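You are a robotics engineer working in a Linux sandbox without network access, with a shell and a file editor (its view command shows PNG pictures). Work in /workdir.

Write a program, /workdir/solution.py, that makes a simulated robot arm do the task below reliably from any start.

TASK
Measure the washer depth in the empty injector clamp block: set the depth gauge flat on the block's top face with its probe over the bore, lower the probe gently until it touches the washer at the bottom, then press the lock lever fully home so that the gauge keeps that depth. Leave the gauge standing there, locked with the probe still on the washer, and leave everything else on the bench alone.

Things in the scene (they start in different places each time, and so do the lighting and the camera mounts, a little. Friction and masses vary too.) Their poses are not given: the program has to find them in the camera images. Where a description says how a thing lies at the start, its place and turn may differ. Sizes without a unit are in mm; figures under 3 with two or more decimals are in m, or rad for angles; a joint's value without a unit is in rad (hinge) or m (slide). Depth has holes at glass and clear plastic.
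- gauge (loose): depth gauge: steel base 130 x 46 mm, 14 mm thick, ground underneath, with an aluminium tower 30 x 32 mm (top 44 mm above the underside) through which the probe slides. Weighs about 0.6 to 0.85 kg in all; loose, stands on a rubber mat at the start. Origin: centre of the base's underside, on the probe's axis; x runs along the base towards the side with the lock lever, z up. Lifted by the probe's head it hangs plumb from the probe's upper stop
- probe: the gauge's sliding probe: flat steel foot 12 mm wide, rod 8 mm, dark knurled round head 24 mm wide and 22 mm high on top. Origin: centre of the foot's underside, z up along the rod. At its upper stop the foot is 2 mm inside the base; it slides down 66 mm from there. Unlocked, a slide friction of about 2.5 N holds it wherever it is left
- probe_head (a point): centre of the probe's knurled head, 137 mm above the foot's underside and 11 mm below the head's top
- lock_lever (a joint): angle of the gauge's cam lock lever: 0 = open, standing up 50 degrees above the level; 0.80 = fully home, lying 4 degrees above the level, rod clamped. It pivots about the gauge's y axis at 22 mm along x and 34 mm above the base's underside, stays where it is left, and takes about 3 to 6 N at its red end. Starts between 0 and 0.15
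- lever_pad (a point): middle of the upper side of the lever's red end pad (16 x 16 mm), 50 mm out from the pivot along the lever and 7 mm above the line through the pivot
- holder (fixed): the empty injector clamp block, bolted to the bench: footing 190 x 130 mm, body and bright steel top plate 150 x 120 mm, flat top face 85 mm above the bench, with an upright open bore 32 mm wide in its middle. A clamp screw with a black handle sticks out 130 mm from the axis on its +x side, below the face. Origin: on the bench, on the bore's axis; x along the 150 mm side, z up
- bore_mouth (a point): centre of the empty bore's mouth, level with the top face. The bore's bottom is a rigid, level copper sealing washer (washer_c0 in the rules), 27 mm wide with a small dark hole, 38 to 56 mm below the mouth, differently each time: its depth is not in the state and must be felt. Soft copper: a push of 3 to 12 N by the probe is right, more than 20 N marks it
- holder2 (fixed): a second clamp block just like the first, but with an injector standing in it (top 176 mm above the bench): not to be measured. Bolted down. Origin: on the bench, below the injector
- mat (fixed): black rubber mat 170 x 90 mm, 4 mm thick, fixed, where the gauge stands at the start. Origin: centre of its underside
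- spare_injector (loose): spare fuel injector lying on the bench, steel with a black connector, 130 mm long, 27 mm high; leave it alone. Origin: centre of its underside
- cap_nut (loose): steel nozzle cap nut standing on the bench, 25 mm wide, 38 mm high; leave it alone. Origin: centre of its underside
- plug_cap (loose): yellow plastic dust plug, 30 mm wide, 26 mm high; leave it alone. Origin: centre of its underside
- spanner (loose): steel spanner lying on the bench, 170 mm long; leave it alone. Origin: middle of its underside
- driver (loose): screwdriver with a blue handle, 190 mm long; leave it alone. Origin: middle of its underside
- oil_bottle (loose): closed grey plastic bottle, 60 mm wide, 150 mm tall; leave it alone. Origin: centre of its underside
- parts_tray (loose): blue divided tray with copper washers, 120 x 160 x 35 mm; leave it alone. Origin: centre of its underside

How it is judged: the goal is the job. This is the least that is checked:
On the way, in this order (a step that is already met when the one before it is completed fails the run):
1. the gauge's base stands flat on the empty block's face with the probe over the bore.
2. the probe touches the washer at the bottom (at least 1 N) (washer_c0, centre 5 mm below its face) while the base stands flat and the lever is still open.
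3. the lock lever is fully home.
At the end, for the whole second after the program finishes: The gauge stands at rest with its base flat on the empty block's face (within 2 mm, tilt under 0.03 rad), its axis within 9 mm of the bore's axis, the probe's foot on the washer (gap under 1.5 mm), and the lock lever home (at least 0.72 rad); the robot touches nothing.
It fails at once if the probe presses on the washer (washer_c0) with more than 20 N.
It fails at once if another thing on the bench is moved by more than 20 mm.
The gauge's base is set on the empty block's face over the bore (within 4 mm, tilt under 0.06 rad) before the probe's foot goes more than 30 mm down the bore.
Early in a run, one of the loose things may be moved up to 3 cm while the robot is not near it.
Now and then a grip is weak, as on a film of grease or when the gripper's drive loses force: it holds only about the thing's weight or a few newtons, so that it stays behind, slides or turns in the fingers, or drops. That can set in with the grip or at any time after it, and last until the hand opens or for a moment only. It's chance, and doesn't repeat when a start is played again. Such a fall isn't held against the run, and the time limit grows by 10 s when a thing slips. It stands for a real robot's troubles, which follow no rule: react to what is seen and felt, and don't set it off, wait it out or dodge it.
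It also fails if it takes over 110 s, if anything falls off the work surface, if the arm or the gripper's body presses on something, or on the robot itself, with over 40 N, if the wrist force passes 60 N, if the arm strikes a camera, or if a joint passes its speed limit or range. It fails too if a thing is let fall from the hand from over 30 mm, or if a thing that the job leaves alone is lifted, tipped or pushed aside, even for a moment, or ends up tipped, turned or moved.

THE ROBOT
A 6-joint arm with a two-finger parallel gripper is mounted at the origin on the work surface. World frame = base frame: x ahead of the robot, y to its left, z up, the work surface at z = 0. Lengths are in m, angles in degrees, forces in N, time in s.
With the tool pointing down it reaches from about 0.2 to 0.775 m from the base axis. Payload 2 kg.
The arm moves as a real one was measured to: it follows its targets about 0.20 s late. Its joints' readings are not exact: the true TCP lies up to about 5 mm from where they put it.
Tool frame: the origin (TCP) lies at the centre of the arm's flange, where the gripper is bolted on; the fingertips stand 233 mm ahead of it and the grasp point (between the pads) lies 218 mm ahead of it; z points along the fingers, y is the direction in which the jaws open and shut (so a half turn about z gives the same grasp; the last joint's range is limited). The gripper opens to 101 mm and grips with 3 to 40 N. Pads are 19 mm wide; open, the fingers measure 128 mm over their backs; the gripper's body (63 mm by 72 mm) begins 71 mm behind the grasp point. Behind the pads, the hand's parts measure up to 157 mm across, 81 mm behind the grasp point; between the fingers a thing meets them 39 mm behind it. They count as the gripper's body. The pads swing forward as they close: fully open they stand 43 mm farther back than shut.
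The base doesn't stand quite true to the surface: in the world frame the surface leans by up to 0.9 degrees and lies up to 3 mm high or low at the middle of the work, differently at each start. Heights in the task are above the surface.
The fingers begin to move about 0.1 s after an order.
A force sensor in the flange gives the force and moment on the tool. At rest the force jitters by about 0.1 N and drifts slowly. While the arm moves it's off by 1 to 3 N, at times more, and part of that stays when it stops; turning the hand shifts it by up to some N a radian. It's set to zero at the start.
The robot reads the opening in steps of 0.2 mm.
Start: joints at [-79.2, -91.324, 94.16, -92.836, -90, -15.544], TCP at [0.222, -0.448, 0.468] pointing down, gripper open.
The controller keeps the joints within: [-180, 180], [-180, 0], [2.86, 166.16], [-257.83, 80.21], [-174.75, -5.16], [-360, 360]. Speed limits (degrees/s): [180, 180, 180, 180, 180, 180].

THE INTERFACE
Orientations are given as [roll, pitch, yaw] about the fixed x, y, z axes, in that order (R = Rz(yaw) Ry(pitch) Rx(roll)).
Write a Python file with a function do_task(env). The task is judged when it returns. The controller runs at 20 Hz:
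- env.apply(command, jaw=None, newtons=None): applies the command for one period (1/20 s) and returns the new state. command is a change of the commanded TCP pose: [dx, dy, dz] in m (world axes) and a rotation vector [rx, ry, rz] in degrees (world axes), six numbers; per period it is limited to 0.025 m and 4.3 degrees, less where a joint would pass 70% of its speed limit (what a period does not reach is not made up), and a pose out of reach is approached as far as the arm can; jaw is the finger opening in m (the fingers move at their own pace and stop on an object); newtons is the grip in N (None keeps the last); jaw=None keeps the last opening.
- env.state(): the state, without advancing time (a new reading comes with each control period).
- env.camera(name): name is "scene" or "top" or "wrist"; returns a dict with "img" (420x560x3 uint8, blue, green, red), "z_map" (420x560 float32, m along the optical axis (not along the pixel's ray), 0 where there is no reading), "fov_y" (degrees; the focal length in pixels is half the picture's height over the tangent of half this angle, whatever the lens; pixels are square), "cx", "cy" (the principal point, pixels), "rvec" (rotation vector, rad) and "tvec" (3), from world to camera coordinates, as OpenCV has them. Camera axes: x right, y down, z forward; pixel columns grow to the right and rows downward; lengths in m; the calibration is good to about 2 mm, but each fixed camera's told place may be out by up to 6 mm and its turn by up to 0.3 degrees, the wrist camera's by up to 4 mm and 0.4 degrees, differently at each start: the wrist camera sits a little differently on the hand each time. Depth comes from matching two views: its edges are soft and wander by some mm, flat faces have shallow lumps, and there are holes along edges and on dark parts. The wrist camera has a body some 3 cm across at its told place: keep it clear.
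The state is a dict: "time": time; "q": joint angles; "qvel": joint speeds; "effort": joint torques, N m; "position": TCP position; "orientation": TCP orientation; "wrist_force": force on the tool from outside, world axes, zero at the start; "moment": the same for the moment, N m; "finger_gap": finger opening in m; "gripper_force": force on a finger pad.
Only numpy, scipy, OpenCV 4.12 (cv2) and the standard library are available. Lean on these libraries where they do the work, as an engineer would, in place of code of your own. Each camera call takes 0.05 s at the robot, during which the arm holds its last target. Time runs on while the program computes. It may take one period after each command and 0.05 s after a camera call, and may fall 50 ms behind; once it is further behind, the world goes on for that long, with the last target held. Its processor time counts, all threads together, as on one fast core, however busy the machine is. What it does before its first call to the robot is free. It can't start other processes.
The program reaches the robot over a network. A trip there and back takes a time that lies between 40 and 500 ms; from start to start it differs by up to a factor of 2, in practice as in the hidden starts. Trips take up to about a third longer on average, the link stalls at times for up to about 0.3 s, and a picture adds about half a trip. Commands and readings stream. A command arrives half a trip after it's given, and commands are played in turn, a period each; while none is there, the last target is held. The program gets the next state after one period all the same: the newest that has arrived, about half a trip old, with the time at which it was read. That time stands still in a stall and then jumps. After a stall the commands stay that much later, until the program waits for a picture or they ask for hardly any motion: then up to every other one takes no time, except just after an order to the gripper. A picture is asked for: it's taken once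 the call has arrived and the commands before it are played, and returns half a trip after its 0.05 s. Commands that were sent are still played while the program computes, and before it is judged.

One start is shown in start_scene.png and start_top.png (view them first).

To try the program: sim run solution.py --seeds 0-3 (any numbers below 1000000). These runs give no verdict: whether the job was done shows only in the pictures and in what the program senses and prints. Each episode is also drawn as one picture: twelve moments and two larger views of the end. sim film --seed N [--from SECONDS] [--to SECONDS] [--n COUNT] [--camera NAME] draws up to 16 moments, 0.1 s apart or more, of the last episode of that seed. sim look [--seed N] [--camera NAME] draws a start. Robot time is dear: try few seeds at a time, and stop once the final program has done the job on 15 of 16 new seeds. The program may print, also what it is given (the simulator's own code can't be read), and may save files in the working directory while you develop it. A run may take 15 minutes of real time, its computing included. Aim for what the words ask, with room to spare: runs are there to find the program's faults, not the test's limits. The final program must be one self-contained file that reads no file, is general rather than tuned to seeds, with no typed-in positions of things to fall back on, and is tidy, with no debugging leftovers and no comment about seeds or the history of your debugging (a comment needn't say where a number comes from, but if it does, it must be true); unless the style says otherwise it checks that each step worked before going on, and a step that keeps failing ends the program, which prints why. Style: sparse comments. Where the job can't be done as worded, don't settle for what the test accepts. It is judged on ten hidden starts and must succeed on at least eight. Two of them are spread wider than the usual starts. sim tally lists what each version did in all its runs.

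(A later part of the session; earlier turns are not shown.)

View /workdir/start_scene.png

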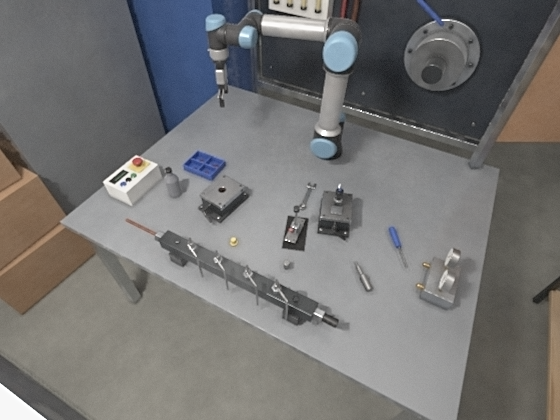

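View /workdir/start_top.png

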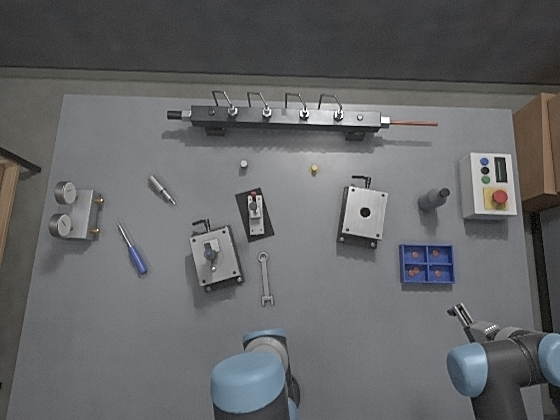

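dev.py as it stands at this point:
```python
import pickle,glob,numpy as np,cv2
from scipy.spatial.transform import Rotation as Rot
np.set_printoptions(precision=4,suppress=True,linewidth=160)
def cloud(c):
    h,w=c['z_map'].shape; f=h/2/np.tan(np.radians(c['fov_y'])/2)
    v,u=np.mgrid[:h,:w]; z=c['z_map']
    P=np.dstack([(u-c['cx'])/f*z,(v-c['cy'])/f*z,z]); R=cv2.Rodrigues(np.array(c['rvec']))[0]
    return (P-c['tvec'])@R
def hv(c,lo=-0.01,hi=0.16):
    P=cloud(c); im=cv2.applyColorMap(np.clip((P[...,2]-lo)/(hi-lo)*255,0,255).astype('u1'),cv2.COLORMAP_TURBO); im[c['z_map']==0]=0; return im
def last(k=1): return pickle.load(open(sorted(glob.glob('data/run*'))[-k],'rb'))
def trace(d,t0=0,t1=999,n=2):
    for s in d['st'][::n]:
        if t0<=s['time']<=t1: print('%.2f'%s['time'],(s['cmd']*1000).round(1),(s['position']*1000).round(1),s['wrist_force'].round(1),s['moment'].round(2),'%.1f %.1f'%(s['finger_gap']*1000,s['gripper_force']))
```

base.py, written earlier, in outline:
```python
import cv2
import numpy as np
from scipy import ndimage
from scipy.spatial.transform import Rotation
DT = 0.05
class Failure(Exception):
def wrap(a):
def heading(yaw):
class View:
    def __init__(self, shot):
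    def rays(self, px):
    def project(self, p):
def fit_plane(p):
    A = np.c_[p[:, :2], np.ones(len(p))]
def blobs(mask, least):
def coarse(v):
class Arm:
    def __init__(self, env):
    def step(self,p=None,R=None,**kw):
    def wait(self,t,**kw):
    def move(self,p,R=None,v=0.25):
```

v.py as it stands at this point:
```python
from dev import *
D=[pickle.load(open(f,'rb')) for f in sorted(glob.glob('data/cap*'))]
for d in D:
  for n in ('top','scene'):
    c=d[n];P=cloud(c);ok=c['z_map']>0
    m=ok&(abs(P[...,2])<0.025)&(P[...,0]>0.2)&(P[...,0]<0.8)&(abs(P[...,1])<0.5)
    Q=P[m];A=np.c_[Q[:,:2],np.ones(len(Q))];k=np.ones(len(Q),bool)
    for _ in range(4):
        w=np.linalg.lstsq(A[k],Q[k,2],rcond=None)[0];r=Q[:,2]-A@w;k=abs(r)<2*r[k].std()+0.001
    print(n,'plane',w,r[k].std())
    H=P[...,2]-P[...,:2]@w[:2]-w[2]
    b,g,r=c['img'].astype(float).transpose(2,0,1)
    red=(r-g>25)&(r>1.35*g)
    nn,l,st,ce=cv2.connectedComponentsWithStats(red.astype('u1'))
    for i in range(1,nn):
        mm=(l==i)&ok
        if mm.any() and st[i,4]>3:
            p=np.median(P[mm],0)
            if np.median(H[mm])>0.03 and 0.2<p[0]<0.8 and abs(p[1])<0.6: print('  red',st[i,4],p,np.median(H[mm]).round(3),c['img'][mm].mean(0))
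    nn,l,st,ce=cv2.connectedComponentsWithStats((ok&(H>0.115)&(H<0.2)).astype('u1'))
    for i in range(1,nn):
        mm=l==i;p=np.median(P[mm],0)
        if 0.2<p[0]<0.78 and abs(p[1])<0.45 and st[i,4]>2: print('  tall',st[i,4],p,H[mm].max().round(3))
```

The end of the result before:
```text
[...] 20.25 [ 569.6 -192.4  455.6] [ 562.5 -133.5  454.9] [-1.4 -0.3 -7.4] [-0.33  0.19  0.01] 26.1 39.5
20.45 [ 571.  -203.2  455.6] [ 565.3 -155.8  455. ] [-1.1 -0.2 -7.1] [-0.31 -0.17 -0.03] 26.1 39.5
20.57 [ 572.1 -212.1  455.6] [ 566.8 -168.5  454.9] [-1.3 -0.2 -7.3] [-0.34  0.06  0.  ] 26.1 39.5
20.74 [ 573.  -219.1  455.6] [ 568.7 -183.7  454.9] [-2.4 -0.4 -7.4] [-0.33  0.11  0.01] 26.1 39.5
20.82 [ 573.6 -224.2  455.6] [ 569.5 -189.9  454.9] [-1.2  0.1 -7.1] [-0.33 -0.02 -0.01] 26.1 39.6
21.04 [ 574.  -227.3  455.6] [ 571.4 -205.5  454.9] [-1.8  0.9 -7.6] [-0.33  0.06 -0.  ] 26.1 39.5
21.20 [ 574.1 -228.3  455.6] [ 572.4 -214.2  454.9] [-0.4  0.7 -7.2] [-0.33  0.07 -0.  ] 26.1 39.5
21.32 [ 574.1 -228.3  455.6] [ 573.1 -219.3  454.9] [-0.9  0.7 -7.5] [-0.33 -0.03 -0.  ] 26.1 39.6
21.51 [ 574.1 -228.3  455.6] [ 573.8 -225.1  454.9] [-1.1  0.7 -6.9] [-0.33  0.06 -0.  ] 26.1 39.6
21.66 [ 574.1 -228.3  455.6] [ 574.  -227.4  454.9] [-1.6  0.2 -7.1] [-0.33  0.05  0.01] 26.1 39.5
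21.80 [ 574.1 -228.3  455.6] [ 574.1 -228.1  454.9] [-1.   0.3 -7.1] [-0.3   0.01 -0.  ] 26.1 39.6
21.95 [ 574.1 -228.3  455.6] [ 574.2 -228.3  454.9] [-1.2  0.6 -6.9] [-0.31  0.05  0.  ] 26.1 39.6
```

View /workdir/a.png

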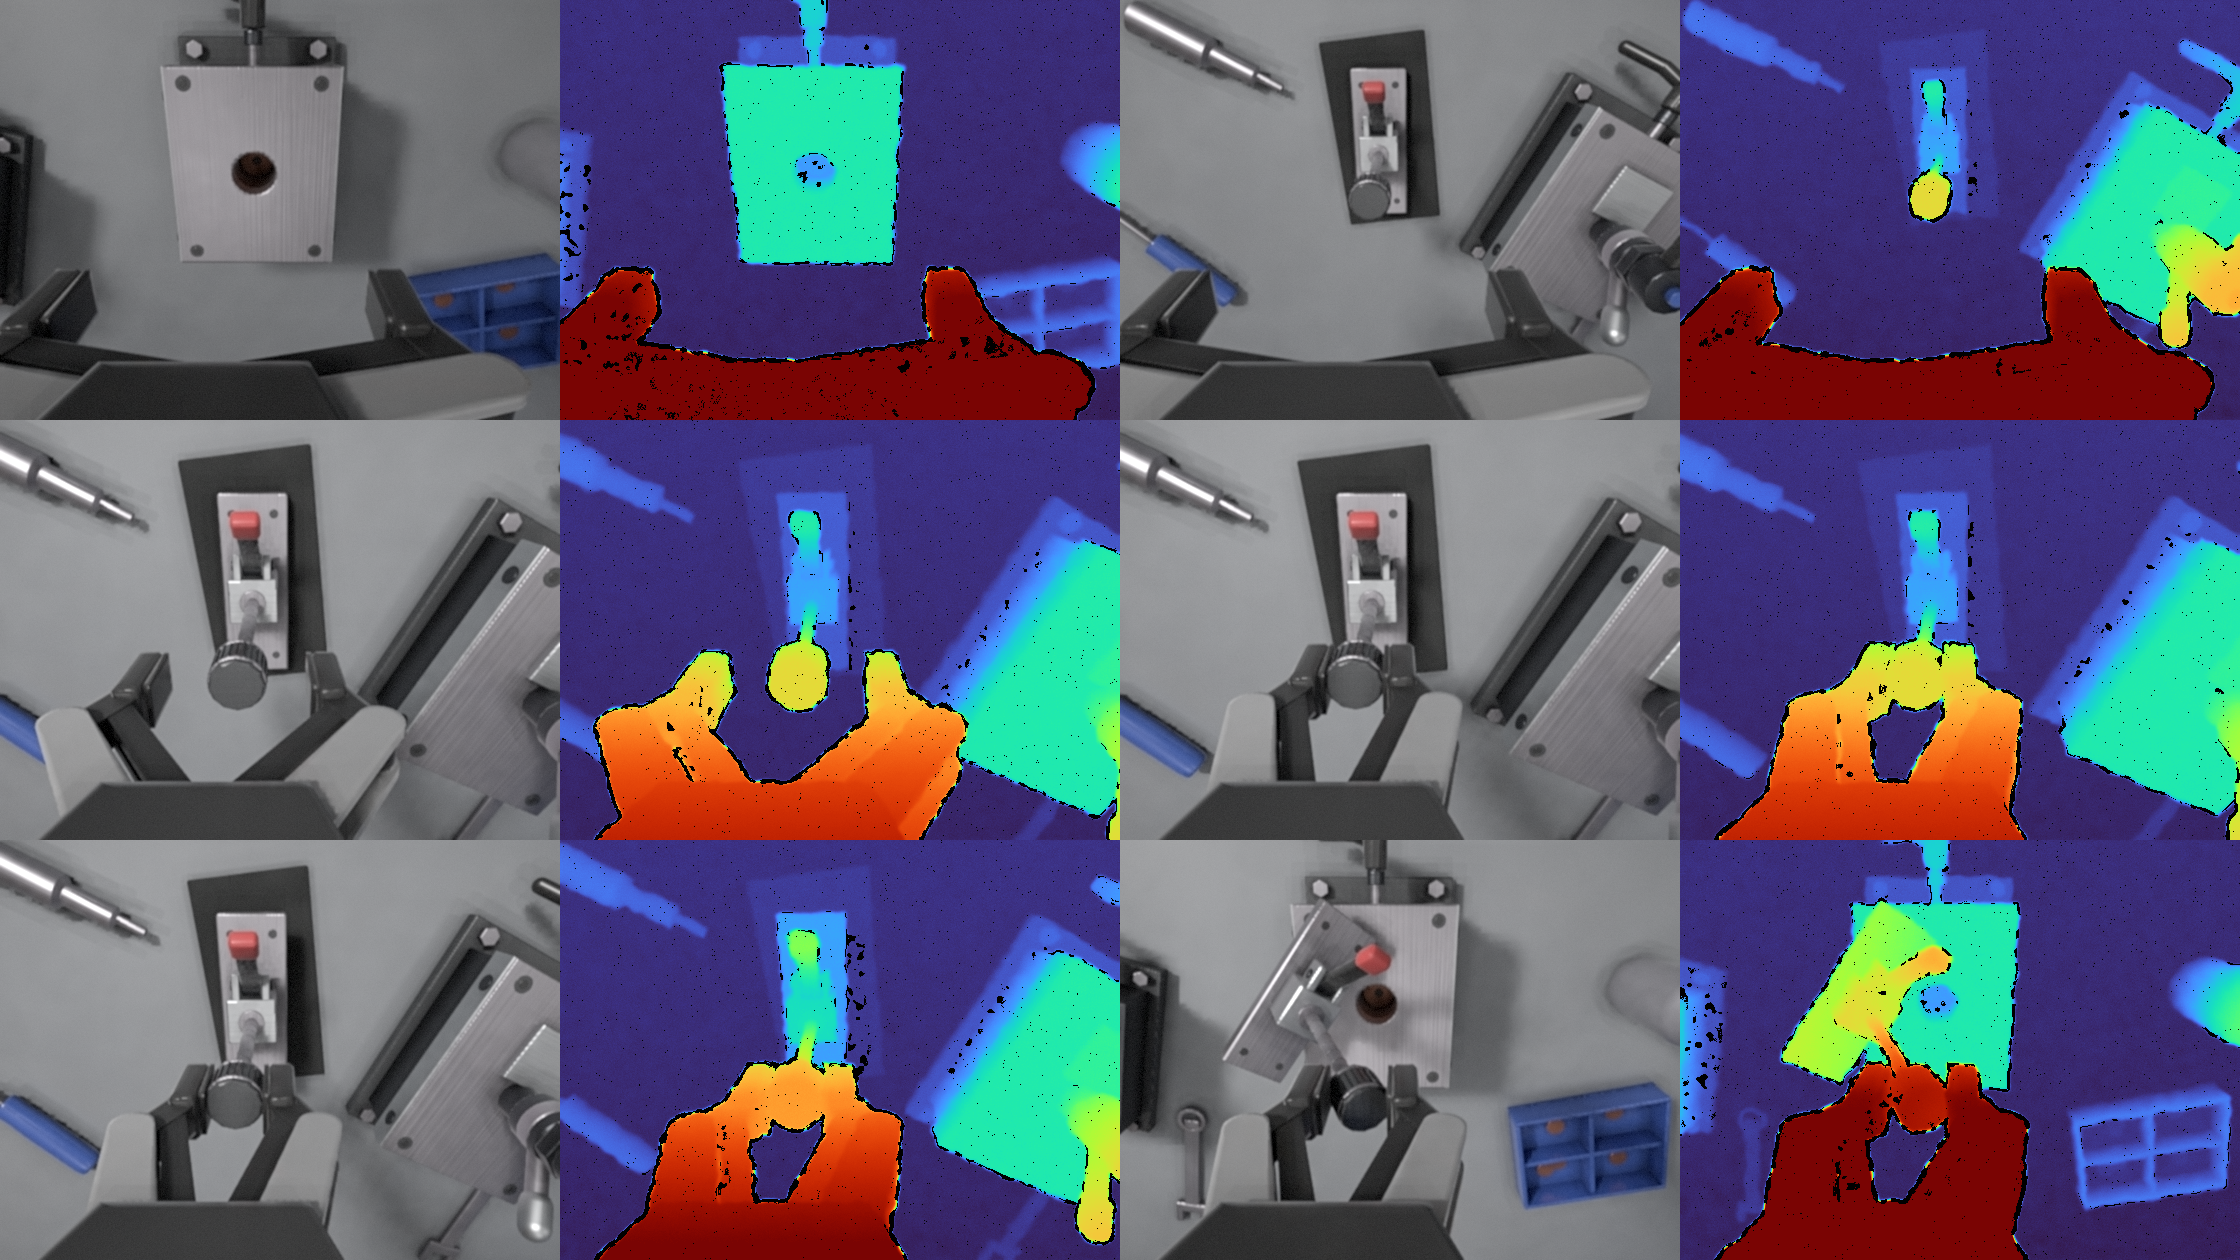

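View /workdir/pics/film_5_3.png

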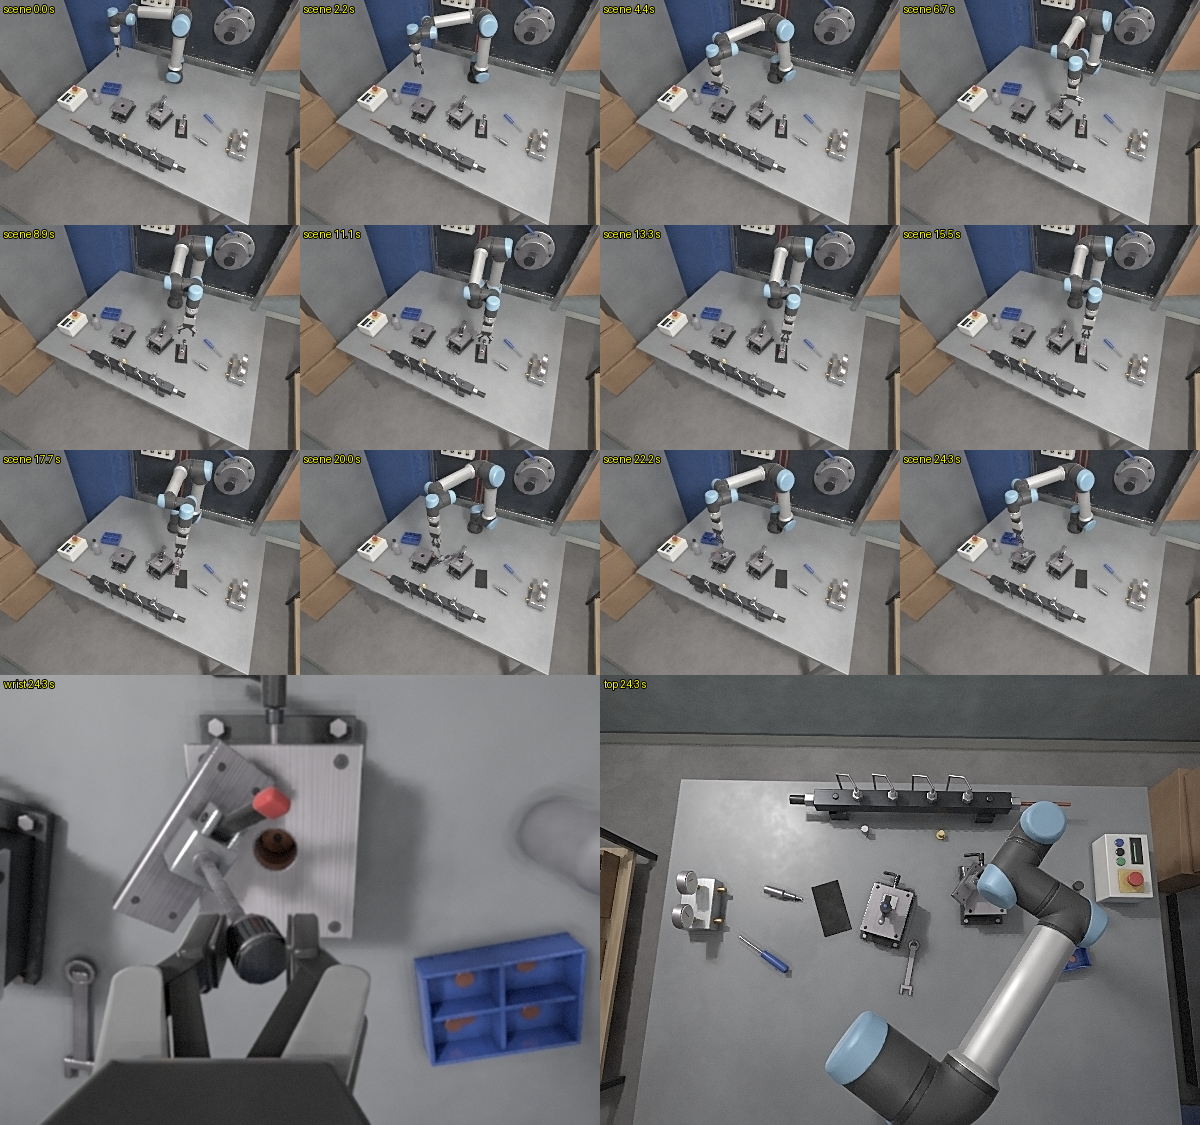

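```bash
cd /workdir; cat > v.py <<'E'
from dev import *
from base import *
import matplotlib
E
python3 -c "import matplotlib" ; cat > v.py <<'E'
from dev import *
from base import *
d=last();I=[c for c in d['im'] if c['name']=='wrist']
out=[]
for i,cen in ((0,(.574,-.228)),(1,(.514,.2516)),(3,(.514,.2516)),(4,(.514,.2516))):
    v=View(I[i]);P=v.points
    w=fit_plane(P[v.valid&(abs(P[...,2])<0.012)]);H=P[...,2]-P[...,:2]@w[:2]-w[2]
    print(w,H[v.valid&(abs(H)<0.003)].std())
    r=np.hypot(P[...,0]-cen[0],P[...,1]-cen[1])
    if i==0:
        print('face',fit_plane(P[v.valid&(r<0.055)&(r>0.025)]),np.median(H[v.valid&(r<0.055)&(r>0.025)]))
        print(np.percentile(H[v.valid&(r<0.016)&(H<0.06)],[10,25,50,75,90]))
    else: print(np.histogram(H[v.valid&(r<0.012)&(H>0.14)]*1000,np.arange(140,190,1))[0])
    yaw=np.radians(I[i]['s']['orientation'][2]);ex=heading(yaw);ey=heading(yaw+np.pi/2)
    Q=P[v.valid]-[*cen,0];x=Q@ex;y=Q@ey;h=H[v.valid];col=v.img[v.valid]
    a=np.zeros((1000,560,3),'u1');a[...,0]=90
    k=(abs(x)<0.09)&(abs(y)<0.02)&(h<0.19)
    a[(590-h[k]*3000).astype(int).clip(0,599),(280+x[k]*3000).astype(int)]=np.clip(col[k]*1.3+40,0,255)
    k=(abs(x)<0.09)&(abs(y)<0.065)&(h<0.19)
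    cm=cv2.applyColorMap(np.clip(h[k]/0.19*255,0,255).astype('u1')[:,None],cv2.COLORMAP_TURBO)[:,0]
    for dx in (0,1):
      for dy in (0,1): a[(800-y[k]*3000).astype(int)+dy,(280+x[k]*3000).astype(int)+dx]=cm
    out.append(a)
cv2.imwrite('a.png',np.hstack(out))
cv2.imwrite('b.png',cv2.resize(np.hstack([I[1]['img'][20:320,170:340],I[4]['img'][20:320,170:340]]),None,fx=4,fy=4,interpolation=cv2.INTER_CUBIC))
E
python3 v.py
```

View /workdir/a.png

View /workdir/b.png

```text
[ 0.0097  0.0022 -0.0058] 0.0008536289434516422
face [ 0.8958 -0.0955 -0.3314] 0.2739499345334765
[0.0447 0.0454 0.0461 0.0473 0.0528]
[ 0.0135  0.002  -0.007 ] 0.0008988877014681607
[  2   7   8   4   6  11   9   9   8  10  15  27 191 407 151   7   0   0   0   0   0   0   0   0   0   0   0   0   0   0   0   0   0   0   0   0   0   0   0
   0   0   0   0   0   0   0   0   0   0]
[ 0.0134  0.0019 -0.007 ] 0.0008436072957612991
[  0   0   0   1   2   8   4  11  11  12  20  88 709 756 111  20   2   0   0   0   0   0   0   0   0   0   1   0   0   3   1   1   0   0   2   1   5   1   2
   2   1   0   2   7   3   5   3  11  12]
[ 0.0136  0.0018 -0.007 ] 0.0008656854306263222
[  5   4   4   4   5   5   3   2   3   2   5   6   3   6   6   4   5   2   0   5   1   0   0   0   0   0   0   0   0   0   0   1   1   2   2   9  11   3  22
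  17  74 695 858  92   7   1   0   0   0]
Traceback (most recent call last):
  File "<string>", line 1, in <module>
    import matplotlib
ModuleNotFoundError: No module named 'matplotlib'
```

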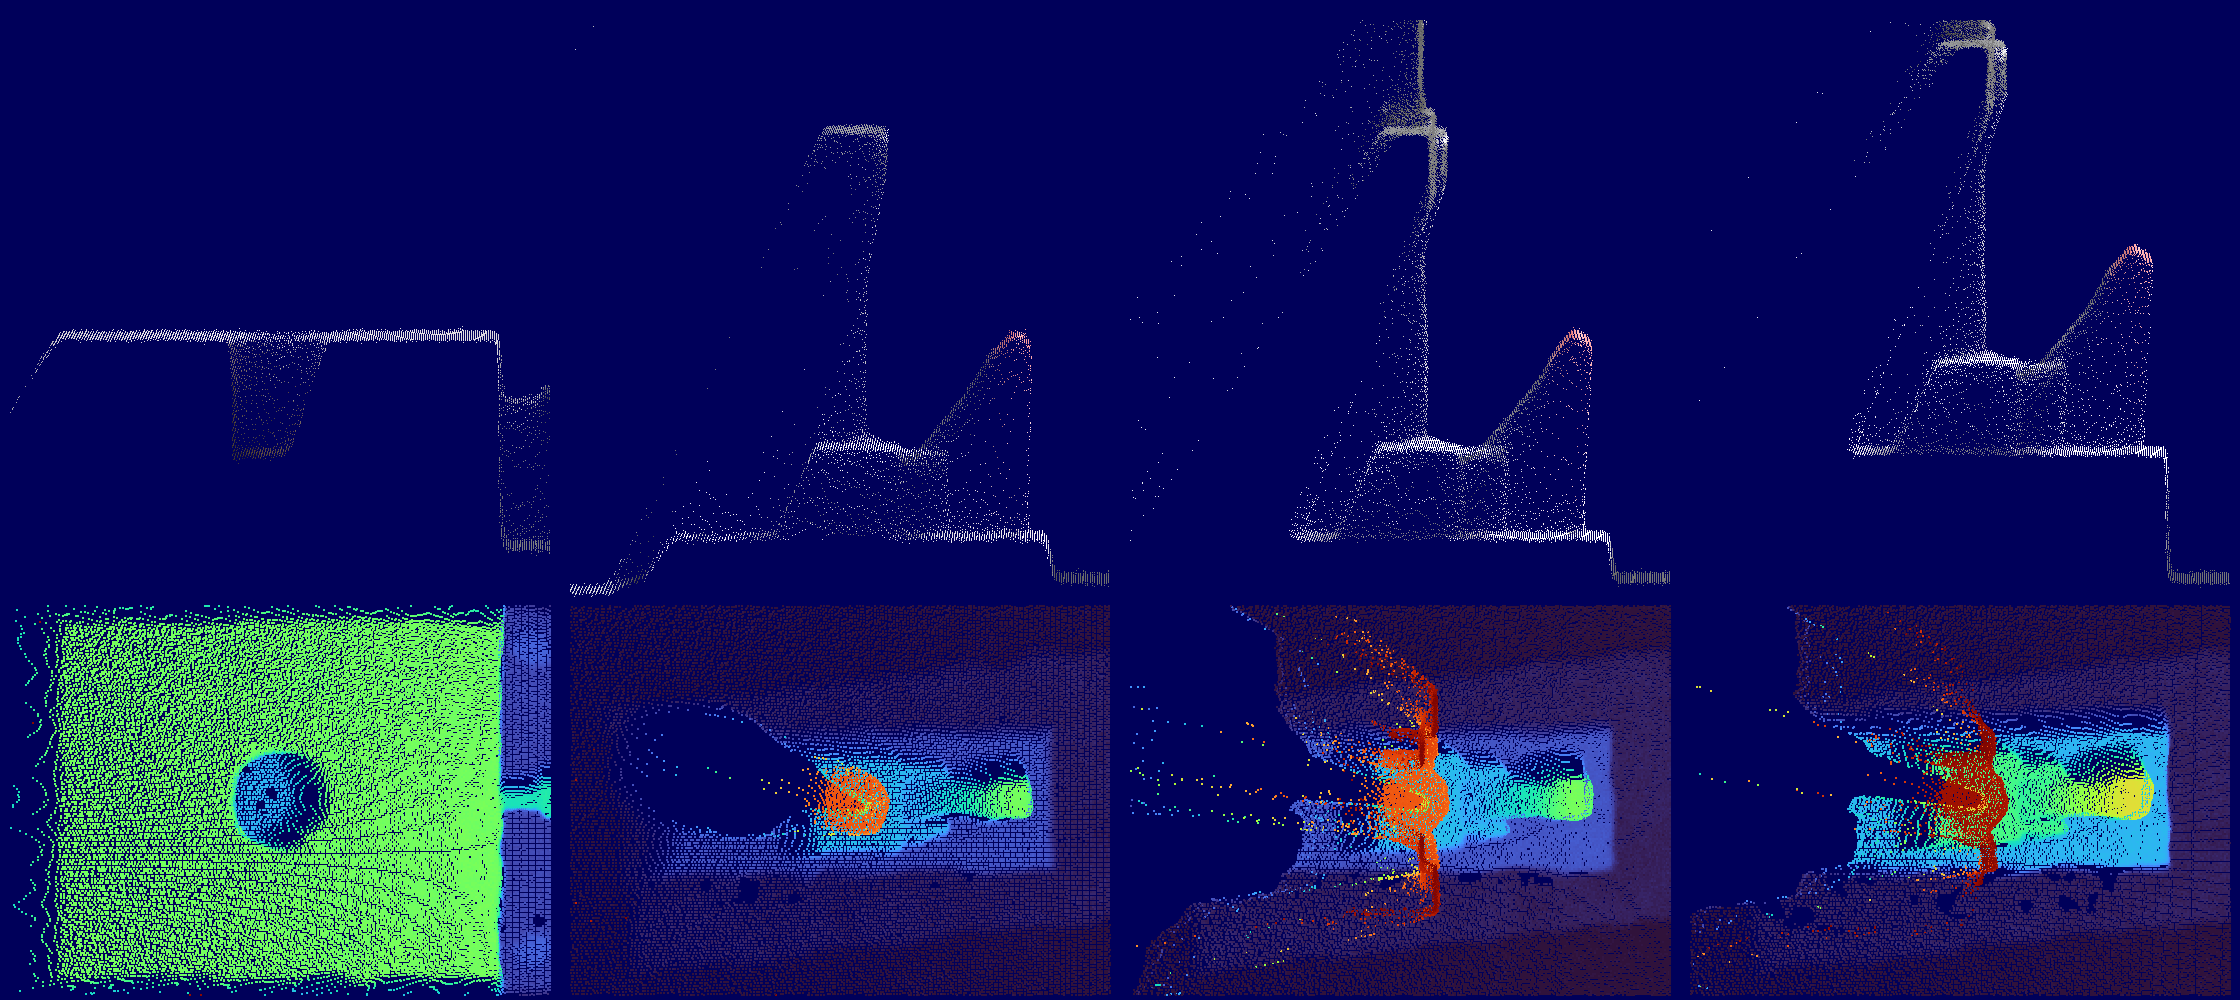

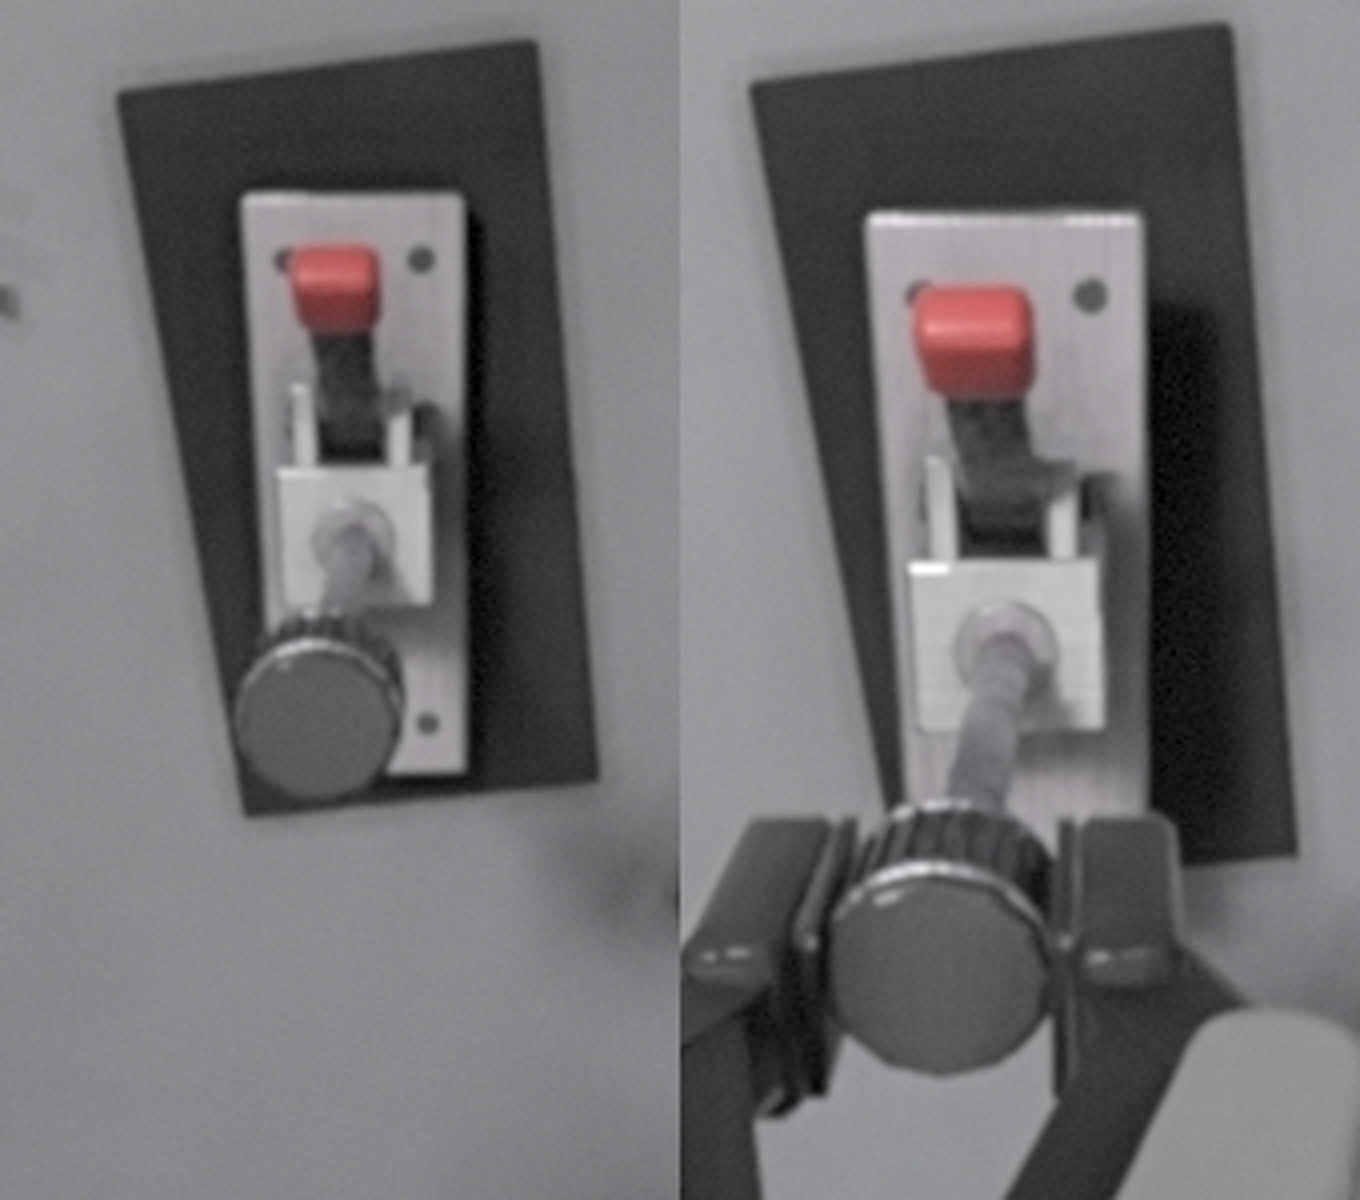

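```bash
cd /workdir; cat > solution.py <<'E'
"""Stand the depth gauge on the empty clamp block, feel the washer with its probe, and lock it.

Lengths are in m, angles in rad, forces in N. Poses are in the bench frame: the world frame
turned and shifted so that the bench is the plane z = 0.
"""
from dataclasses import dataclass

import cv2
import numpy as np
from scipy.spatial import cKDTree
from scipy.spatial.transform import Rotation

DT = 0.05
UP = np.array([0.0, 0.0, 1.0])

FINGERTIP = 0.233
GRASP_POINT = 0.218
MAX_REACH = 0.73
TRAVEL_Z = 0.45

BASE_LENGTH, BASE_WIDTH, BASE_TOP = 0.130, 0.046, 0.014
HEAD_WIDTH, HEAD_HEIGHT = 0.024, 0.022
PROBE_LENGTH = 0.148
FOOT_RECESS = 0.002
LEVER_PIVOT = np.array([0.022, 0.0, 0.034])
LEVER_OPEN_SLOPE = np.radians(50)
LEVER_HOME = 0.80
FACE_Z = 0.085
BORE_RADIUS = 0.016
WASHER_DEPTHS = (0.038, 0.056)

CARRY_Z = FACE_Z + 0.02
CARRY_GRIP = 35.0
PROBING_GRIP = 6.0


class Failure(Exception):
    """A step did not work."""


def wrap(angle):
    return (angle + np.pi) % (2 * np.pi) - np.pi


def turn(yaw):
    return Rotation.from_euler("z", yaw).as_matrix()


def bearing(v):
    return np.arctan2(v[1], v[0])


def span(a, b=(0.0, 0.0)):
    """Horizontal distance."""
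    return np.hypot(a[..., 0] - b[0], a[..., 1] - b[1])


def at_height(p, z):
    return np.array([p[0], p[1], z])


def fit_plane(points):
    """Coefficients of z = a x + b y + c, with outliers trimmed."""
    design = np.c_[points[:, :2], np.ones(len(points))]
    keep = np.ones(len(points), bool)
    for _ in range(4):
        plane = np.linalg.lstsq(design[keep], points[keep, 2], rcond=None)[0]
        error = points[:, 2] - design @ plane
        keep = abs(error) < 2 * error[keep].std() + 0.0003
    return plane


def above(points, plane):
    return points[..., 2] - points[..., :2] @ plane[:2] - plane[2]


def fit_rectangle(points):
    """Centre, length, width and the long side's direction."""
    centre, (a, b), angle = cv2.minAreaRect((points[:, :2] * 1000).astype(np.float32))
    return np.array(centre) / 1000, max(a, b) / 1000, min(a, b) / 1000, np.radians(angle + 90 * (a < b))


def blobs(mask, least):
    """Connected regions of at least so many pixels, largest first."""
    _, labels, stats, _ = cv2.connectedComponentsWithStats(mask.astype(np.uint8))
    areas = stats[1:, cv2.CC_STAT_AREA]
    return [labels == i + 1 for i in np.argsort(-areas) if areas[i] >= least]


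def morph(mask, operation, size):
    return cv2.morphologyEx(mask.astype(np.uint8), operation, np.ones((size, size), np.uint8)) > 0


class Bench:
    """The bench frame."""

    def __init__(self, plane=(0.0, 0.0, 0.0)):
        self.axes = Rotation.align_vectors([[-plane[0], -plane[1], 1.0]], [UP])[0]
        self.origin = plane[2] * UP

    def from_world(self, p):
        return self.axes.apply(p - self.origin, inverse=True)


class View:
    """A picture and its point cloud."""

    def __init__(self, shot, bench, shift=0.0):
        self.image, depth = shot["img"], shot["z_map"]
        focal = depth.shape[0] / 2 / np.tan(np.radians(shot["fov_y"]) / 2)
        to_camera = cv2.Rodrigues(np.asarray(shot["rvec"], float))[0]
        v, u = np.indices(depth.shape)
        rays = np.dstack([(u - shot["cx"]) / focal, (v - shot["cy"]) / focal, np.ones(depth.shape)])
        self.rays = rays @ (to_camera @ bench.axes.as_matrix())
        self.eye = bench.from_world(-to_camera.T @ np.asarray(shot["tvec"], float)) + shift
        self.valid = depth > 0
        self.points = self.eye + self.rays * depth[..., None]
        self.z = self.points[..., 2]

    def on_level(self, mask, z):
        """Where the masked pixels' rays meet the level z."""
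        rays = self.rays[mask]
        return self.eye + rays * ((z - self.eye[2]) / rays[:, 2:])

    def red(self):
        blue, green, red = cv2.split(self.image.astype(np.float32))
        return (red - green > 20) & (red > 1.3 * green) & (green - blue < 0.25 * (red - green) + 3)


@dataclass
class Block:
    mouth: np.ndarray
    yaw: float
    depth: float = 0.0


@dataclass
class Gauge:
    origin: np.ndarray
    yaw: float
    tilt: float
    head_top: np.ndarray
    lever: float


def work_area(view):
    radius = span(view.points)
    return view.valid & (radius > 0.22) & (radius < 0.85) & (view.points[..., 0] > 0.1) & (view.z < 0.22)


def find_bench(shot):
    view = View(shot, Bench())
    flat = work_area(view) & (abs(view.z) < 0.025) & (abs(view.points[..., 1]) < 0.5)
    return Bench(fit_plane(view.points[flat][::5]))


def find_blocks(view):
    """The empty block and the centres of occupied ones, from a fixed camera."""
    area = work_area(view)
    empty, occupied = None, []
    for face in blobs(morph(area & (abs(view.z - FACE_Z) < 0.013), cv2.MORPH_OPEN, 5), 500):
        centre, length, width, yaw = fit_rectangle(view.points[face])
        if abs(length - 0.150) > 0.025 or abs(width - 0.120) > 0.025:
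            continue
        middle = area & (span(view.points, centre) < 0.04)
        if np.count_nonzero(view.z[middle] > FACE_Z + 0.025) > 10:
            occupied.append(centre)
        else:
            empty = Block(at_height(centre, FACE_Z), yaw)
    if empty is None:
        raise Failure("no empty clamp block in sight")
    return empty, occupied


def spot_gauge(view):
    """Rough head position and yaw from a fixed camera: a small tall thing with a red spot beside it."""
    area = work_area(view)
    best, least = None, 0.03
    for pad in blobs(view.red(), 4):
        if np.count_nonzero(pad) > 90 or not (pad & area).any():
            continue
        foot = np.median(view.points[pad & area], axis=0)
        near = area & (span(view.points, foot) < 0.09) & (view.z > max(foot[2] + 0.035, 0.115))
        for head in blobs(near, 5):
            top = at_height(np.median(view.points[head], axis=0), np.percentile(view.z[head], 85))
            arm = view.on_level(pad, top[2] - 0.072).mean(axis=0) - top
            misfit = abs(span(arm) - 0.054) + 0.0003 * max(0, np.count_nonzero(head) - 70)
            if misfit < least:
                best, least = (top, bearing(arm)), misfit
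    if best is None:
        raise Failure("no standing gauge in sight")
    return best


def measure_block(view, rough):
    """Bore mouth, yaw and a first idea of the washer's depth, from the wrist camera."""
    near = view.valid & (span(view.points, rough.mouth) < 0.11) & (abs(view.z - FACE_Z) < 0.012)
    if np.count_nonzero(near) < 5000:
        raise Failure("the block's face is not where it was expected")
    plane = fit_plane(view.points[near][::3])
    face = blobs(morph(near & (abs(above(view.points, plane)) < 0.004), cv2.MORPH_CLOSE, 3), 1)[0]
    yaw = fit_rectangle(view.points[morph(face, cv2.MORPH_OPEN, 5) & near])[3]
    level = plane @ at_height(rough.mouth, 1.0)
    for hole in blobs(~face, 400):
        outline = view.on_level(hole, level)
        mouth = outline.mean(axis=0)
        if span(mouth, rough.mouth) < 0.025 and abs(span(outline, mouth).max() - BORE_RADIUS) < 0.005:
            floor = view.z[hole & view.valid & (view.z < level - 0.03)]
            depth = level - np.percentile(floor, 30) if floor.size > 60 else WASHER_DEPTHS[0]
            return Block(mouth, yaw, float(np.clip(depth, *WASHER_DEPTHS)))
    raise Failure("no open bore in the block's face")


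def find_head(view, near, radius):
    """Centre of the head's top, within a radius of where it is expected."""
    zone = view.valid & (span(view.points, near) < radius) & (abs(view.z - near[2] + 0.015) < 0.03)
    if np.count_nonzero(zone) > 200:
        level = np.median(np.sort(view.z[zone])[-400:])
        for top in blobs(morph(zone & (abs(view.z - level) < 0.003), cv2.MORPH_CLOSE, 3), 200):
            level = np.median(view.z[top & zone])
            disc = view.on_level(top, level)
            centre = disc.mean(axis=0)
            if abs(np.percentile(span(disc, centre), 95) - HEAD_WIDTH / 2) < 0.004:
                return centre
    raise Failure("the probe's head is not in sight")


def measure_gauge(view, head_top):
    """Pose of an upright gauge and its lever's angle, from the wrist camera."""
    beside = view.valid & (span(view.points, head_top) < 0.1) & (abs(view.z - head_top[2] + 0.06) < 0.07)
    pads = blobs(view.red() & beside, 100)
    if not pads:
        raise Failure("the lever's red pad is not in sight")
    pad = np.median(view.points[pads[0]], axis=0)
    yaw = bearing(pad - head_top)

    local = (view.points - at_height(head_top, 0)) @ turn(yaw)
    x, y = local[..., 0], abs(local[..., 1])
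    low = view.valid & (view.z < pad[2] - 0.015)
    seed = low & (abs(x) > 0.025) & (abs(x) < 0.058) & (y < 0.019)
    if np.count_nonzero(seed) < 300:
        raise Failure("the gauge's base is not in sight")
    seed &= abs(view.z - np.percentile(view.z[seed], 35)) < 0.006
    plane = fit_plane(view.points[seed])
    for _ in range(2):
        top = low & (abs(x) < 0.08) & (y < 0.04) & (abs(above(view.points, plane)) < 0.003)
        top = morph(morph(top, cv2.MORPH_CLOSE, 3), cv2.MORPH_OPEN, 5) & top
        if np.count_nonzero(top) < 500:
            raise Failure("the gauge's base is not in sight")
        plane = fit_plane(view.points[top])
    centre, length, width, direction = fit_rectangle(view.points[top])
    if abs(width - BASE_WIDTH) > 0.007 or not 0.07 < length < BASE_LENGTH + 0.007:
        raise Failure("the gauge's base does not show its outline")
    yaw += wrap(2 * (direction - yaw)) / 2
    # The hand or the head may hide the far end, so the origin is measured from the lever's end.
    centre = centre + turn(yaw)[:2, 0] * (length - BASE_LENGTH) / 2
    origin = at_height(centre, plane @ at_height(centre, 1.0) - BASE_TOP)

    crest = np.percentile(view.z[pads[0]], 85) - origin[2] - LEVER_PIVOT[2]
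    lever = LEVER_OPEN_SLOPE + np.arctan2(0.007, 0.056) - np.arcsin(np.clip(crest / np.hypot(0.007, 0.056), -1, 1))
    return Gauge(origin, yaw, np.arctan(np.hypot(*plane[:2])), head_top, lever)


def pad_crest(gauge, lever):
    """The pad's outer upper edge, which a flat fingertip bears on."""
    slope = Rotation.from_euler("y", lever - LEVER_OPEN_SLOPE)
    return gauge.origin + turn(gauge.yaw) @ (LEVER_PIVOT + slope.apply([0.056, 0.0, 0.007]))


def plan_carry(view, occupied, gauge, goal, goal_yaw):
    """A curve from the gauge to the goal that keeps off tall things, and the height to carry at."""
    others = work_area(view) & (span(view.points, goal) > 0.1) & (span(view.points, gauge.origin) > 0.085)
    tall = view.points[others & (view.z > CARRY_Z - 0.008)][:, :2]
    ring = 0.06 * np.c_[np.cos(np.arange(0, 6.3, 0.2)), np.sin(np.arange(0, 6.3, 0.2))]
    tall = cKDTree(np.vstack([tall, [[0.0, 0.0]]] + [centre + ring for centre in occupied]))
    clutter = cKDTree(np.vstack([view.points[others & (view.z > 0.013)][::3, :2], [[0.0, 0.0]]]))

    start, end = gauge.origin[:2], goal[:2]
    s = np.linspace(0, 1, 60)[:, None]
    yaws = gauge.yaw + s * wrap(goal_yaw - gauge.yaw)
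    spine = np.linspace(-0.05, 0.05, 5)[:, None, None] * np.c_[np.cos(yaws), np.sin(yaws)]
    side = turn(bearing(end - start))[:2, 1]
    straight = start + s * (end - start)
    best, least = (straight, 0.205), np.inf
    for bulge in np.linspace(-0.3, 0.3, 31):
        path = start + (3 - 2 * s) * s**2 * (end - start) + 4 * s * (1 - s) * bulge * side
        steps = np.linalg.norm(np.gradient(path, axis=0), axis=1)
        if span(path).min() < 0.26 or span(path).max() > max(MAX_REACH, span(start), span(end)) + 0.001:
            continue
        if tall.query(path + spine)[0].min() < BASE_WIDTH / 2 + 0.025:
            continue
        cost = steps @ (1 + 3 * (clutter.query(path + spine)[0].min(axis=0) < 0.035))
        if cost < least:
            best, least = (path, CARRY_Z), cost
    return best


class Robot:
    """The arm with the tool square to the bench, its gripper and its cameras."""

    def __init__(self, env):
        self.env = env
        self.state = env.state()
        self.overview = env.camera("top")
        self.bench = find_bench(self.overview)
        self.target = self.position
        self.attitude = Rotation.from_euler("xyz", self.state["orientation"], degrees=True)
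        self.yaw = np.radians(self.state["orientation"][2])
        self.home = self.target, self.yaw
        self.camera_error = np.zeros(3)

    @property
    def position(self):
        return self.bench.from_world(np.asarray(self.state["position"]))

    @property
    def lift(self):
        """Upward force on the tool."""
        return self.state["wrist_force"][2]

    @property
    def gap(self):
        return self.state["finger_gap"]

    def step(self, target=None, yaw=None, **gripper):
        target = self.target if target is None else target
        self.yaw = self.yaw if yaw is None else yaw
        attitude = self.bench.axes * Rotation.from_euler("xyz", [np.pi, 0.0, self.yaw])
        command = np.r_[self.bench.axes.apply(target - self.target),
                        (attitude * self.attitude.inv()).as_rotvec(degrees=True)]
        self.target, self.attitude = target, attitude
        self.state = self.env.apply(command, **gripper)

    def hold(self, seconds):
        """Hold still and return the mean upward force."""
        forces = []
        for _ in range(round(seconds / DT)):
            self.step()
            forces.append(self.lift)
        return np.mean(forces)

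    def settle(self):
        """Wait until the readings show the arm at rest on its target."""
        still = 0
        for _ in range(50):
            self.step()
            there = np.linalg.norm(self.position - self.target) < 0.002
            still = still + 1 if there and np.abs(self.state["qvel"]).max() < 0.5 else 0
            if still == 3:
                return

    def follow(self, path, yaw=None, speed=0.3, watch=None):
        """Run smoothly from the present target along a polyline, calling watch each period."""
        path = np.vstack([self.target, path])
        distance = np.r_[0, np.cumsum(np.linalg.norm(np.diff(path, axis=0), axis=1))]
        first, swing = self.yaw, 0.0 if yaw is None else wrap(yaw - self.yaw)
        if abs(first + swing) > 1.5 * np.pi:
            swing -= np.sign(swing) * 2 * np.pi
        seconds = max(np.pi / 2 * max(distance[-1] / speed, abs(swing) / 1.3), np.sqrt(5 * distance[-1]), 0.2)
        for phase in np.linspace(0, np.pi, int(seconds / DT) + 2)[1:]:
            s = (1 - np.cos(phase)) / 2
            self.step(np.array([np.interp(s * distance[-1], distance, c) for c in path.T]), first + s * swing)
            if watch:
                watch()

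    def travel(self, target, yaw):
        """Go to a pose above everything on the bench, sweeping round the arm's base."""
        if self.target[2] < TRAVEL_Z - 0.03:
            self.follow(at_height(self.target, TRAVEL_Z))
        polar = np.linspace(*[[span(p), bearing(p), p[2]] for p in (self.target, target)], 20)
        radius, angle, z = polar.T
        self.follow(np.c_[radius * np.cos(angle), radius * np.sin(angle), z], yaw, speed=0.45)

    def jaws(self, opening, newtons=None):
        """Order an opening and wait until the fingers have reached it or hold something."""
        self.step(jaw=opening, newtons=newtons)
        still = 0
        for _ in range(60):
            before = self.gap
            self.step()
            done = abs(self.gap - opening) < 0.002 or (opening < self.gap and self.state["gripper_force"] > 1)
            still = still + 1 if done and abs(self.gap - before) < 0.0003 else 0
            if still == 3:
                return

    def look(self):
        self.settle()
        return View(self.env.camera("wrist"), self.bench, -turn(self.yaw) @ self.camera_error)


def do_task(env):
    r = Robot(env)
    top = View(r.overview, r.bench)
    rough, occ = find_blocks(top)
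    head, gy = spot_gauge(top)
    print(rough, head, gy)
    by = gy + wrap(2 * (rough.yaw - gy)) / 2
    r.step(jaw=0.0, newtons=10)
    r.travel(at_height(rough.mouth, TRAVEL_Z), by)
    block = measure_block(r.look(), rough); print(block)
    by += wrap(2 * (block.yaw - by)) / 2
    r.step(jaw=0.06)
    r.travel(at_height(head, 0.42), gy)
    v = r.look(); g = measure_gauge(v, find_head(v, head, 0.05)); print(g)
    r.follow([at_height(g.head_top, r.target[2] - 0.01), g.head_top + UP * (GRASP_POINT - 0.013)], g.yaw, 0.1)
    r.settle(); f0 = r.hold(0.2)
    r.jaws(0, CARRY_GRIP)
    path, z = plan_carry(top, occ, g, block.mouth, by); print(z, path[::10])
    off = r.target - g.origin
    r.follow(at_height(r.target, z + off[2]), speed=0.12)
    r.follow(np.c_[path + off[:2], np.full(len(path), z + off[2])], by, 0.25)
    r.follow(at_height(r.target, CARRY_Z + off[2]), speed=0.12)
    v = r.look(); g = measure_gauge(v, find_head(v, r.target - UP * (GRASP_POINT - 0.013), 0.015)); print(g, r.hold(0.2) - f0)
    shift = block.mouth - g.origin
    r.follow([r.target + at_height(shift, -0.005), r.target + shift - 0.0015 * UP], speed=0.02)
    v = r.look(); g = measure_gauge(v, find_head(v, r.target - UP * (GRASP_POINT - 0.013), 0.015)); print(g, r.hold(0.2) - f0)
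    r.step(jaw=0, newtons=PROBING_GRIP); r.hold(0.6)
    ext = PROBE_LENGTH - (g.head_top[2] - block.mouth[2]); print('ext', ext, r.state['time'])
    r.follow(r.target - UP * (block.depth - 0.005 - ext), speed=0.02); r.settle()
    z0 = r.target[2]; fs = []
    while z0 - r.target[2] < 0.012:
        r.step(r.target - UP * 0.002 * DT); fs.append(r.lift)
        if len(fs) > 20 and np.mean(fs[-2:]) > np.median(fs[10:]) + 3.5: break
    r.hold(1.2); print('contact', z0 - r.target[2], r.hold(0.3) - np.median(fs[10:]), r.state['time'])
    r.jaws(0.06)
    r.follow(r.target + UP * 0.045, speed=0.1)
    v = r.look(); g = measure_gauge(v, find_head(v, block.mouth + UP * (PROBE_LENGTH - block.depth), 0.03)); print(g)
    look = r.target
    r.step(jaw=0, newtons=30)
    r.follow(pad_crest(g, g.lever) + UP * (FINGERTIP + 0.04), g.yaw); r.look()
    r.follow(pad_crest(g, g.lever - 0.2) + UP * FINGERTIP, speed=0.05); r.settle(); f0 = r.hold(0.3); print('lever', r.state['time'])
    for a in np.arange(g.lever - 0.2, 0.88, 0.004):
        r.step(pad_crest(g, a) + UP * FINGERTIP)
        if a > 0.65 and r.lift - f0 > 10: break
    r.hold(0.8)
    r.follow(at_height(r.target, look[2]), speed=0.1); r.step(jaw=0.06); r.follow(look)
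    v = r.look(); g = measure_gauge(v, find_head(v, g.head_top, 0.03)); print(g)
E
cat > v.py <<'E'
from dev import *
from solution import *
for f in sorted(glob.glob('data/cap*')):
    d=pickle.load(open(f,'rb'));b=find_bench(d['top']);v=View(d['top'],b);print(find_blocks(v),spot_gauge(v))
d=last();I=d['im'];b=find_bench(I[0]);top=View(I[0],b);r,occ=find_blocks(top);h,gy=spot_gauge(top)
B=measure_block(View(I[1],b),r);print(B)
for i,rad,dz in((2,.05,0),(3,.015,0),(4,.015,0),(5,.015,.03)):
    v=View(I[i],b);g=measure_gauge(v,find_head(v,h+UP*dz,rad));print(g)
import time;t=time.time();p,z=plan_carry(top,occ,g,B.mouth,B.yaw);print(p[::8],z,time.time()-t)
E
python3 v.py
```

```text
(Block(mouth=array([ 0.5744, -0.2275,  0.085 ]), yaw=np.float64(0.029824066935146464), depth=0.0), [array([0.5058, 0.0659])]) (array([0.5166, 0.2518, 0.1515]), np.float64(0.20249476568471436))
(Block(mouth=array([0.5493, 0.2029, 0.085 ]), yaw=np.float64(3.114297915577571), depth=0.0), [array([ 0.4293, -0.2564])]) (array([ 0.6486, -0.0329,  0.1502]), np.float64(0.10406994210466669))
(Block(mouth=array([ 0.3664, -0.2014,  0.085 ]), yaw=np.float64(0.17305055980242443), depth=0.0), [array([ 0.6607, -0.1019])]) (array([0.4449, 0.1669, 0.1517]), np.float64(-3.099309483674242))
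(Block(mouth=array([ 0.4813, -0.0397,  0.085 ]), yaw=np.float64(0.03175821472454633), depth=0.0), [array([0.4841, 0.2561])]) (array([ 0.4697, -0.2037,  0.15  ]), np.float64(0.21881834487512652))
Block(mouth=array([ 0.5761, -0.2275,  0.0862]), yaw=np.float64(0.04286525470407425), depth=0.03919748011496335)
Gauge(origin=array([0.5187, 0.2515, 0.0066]), yaw=np.float64(0.23254696006961006), tilt=np.float64(0.005728909623763911), head_top=array([0.5218, 0.2522, 0.1561]), lever=np.float64(0.018123791648559373))
Gauge(origin=array([0.5197, 0.2514, 0.0066]), yaw=np.float64(0.23358151492932172), tilt=np.float64(0.00399160311572211), head_top=array([0.5216, 0.2518, 0.1562]), lever=np.float64(0.014334957558095551))
Gauge(origin=array([0.5198, 0.2515, 0.0066]), yaw=np.float64(0.2362803790227648), tilt=np.float64(0.004620746496614937), head_top=array([0.5198, 0.2532, 0.1561]), lever=np.float64(0.007480419238465652))
Traceback (most recent call last):
  File "/workdir/v.py", line 8, in <module>
    v=View(I[i],b);g=measure_gauge(v,find_head(v,h+UP*dz,rad));print(g)
                                     ~~~~~~~~~^^^^^^^^^^^^^^^
  File "/workdir/solution.py", line 225, in find_head
    raise Failure("the probe's head is not in sight")
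solution.Failure: the probe's head is not in sight
```

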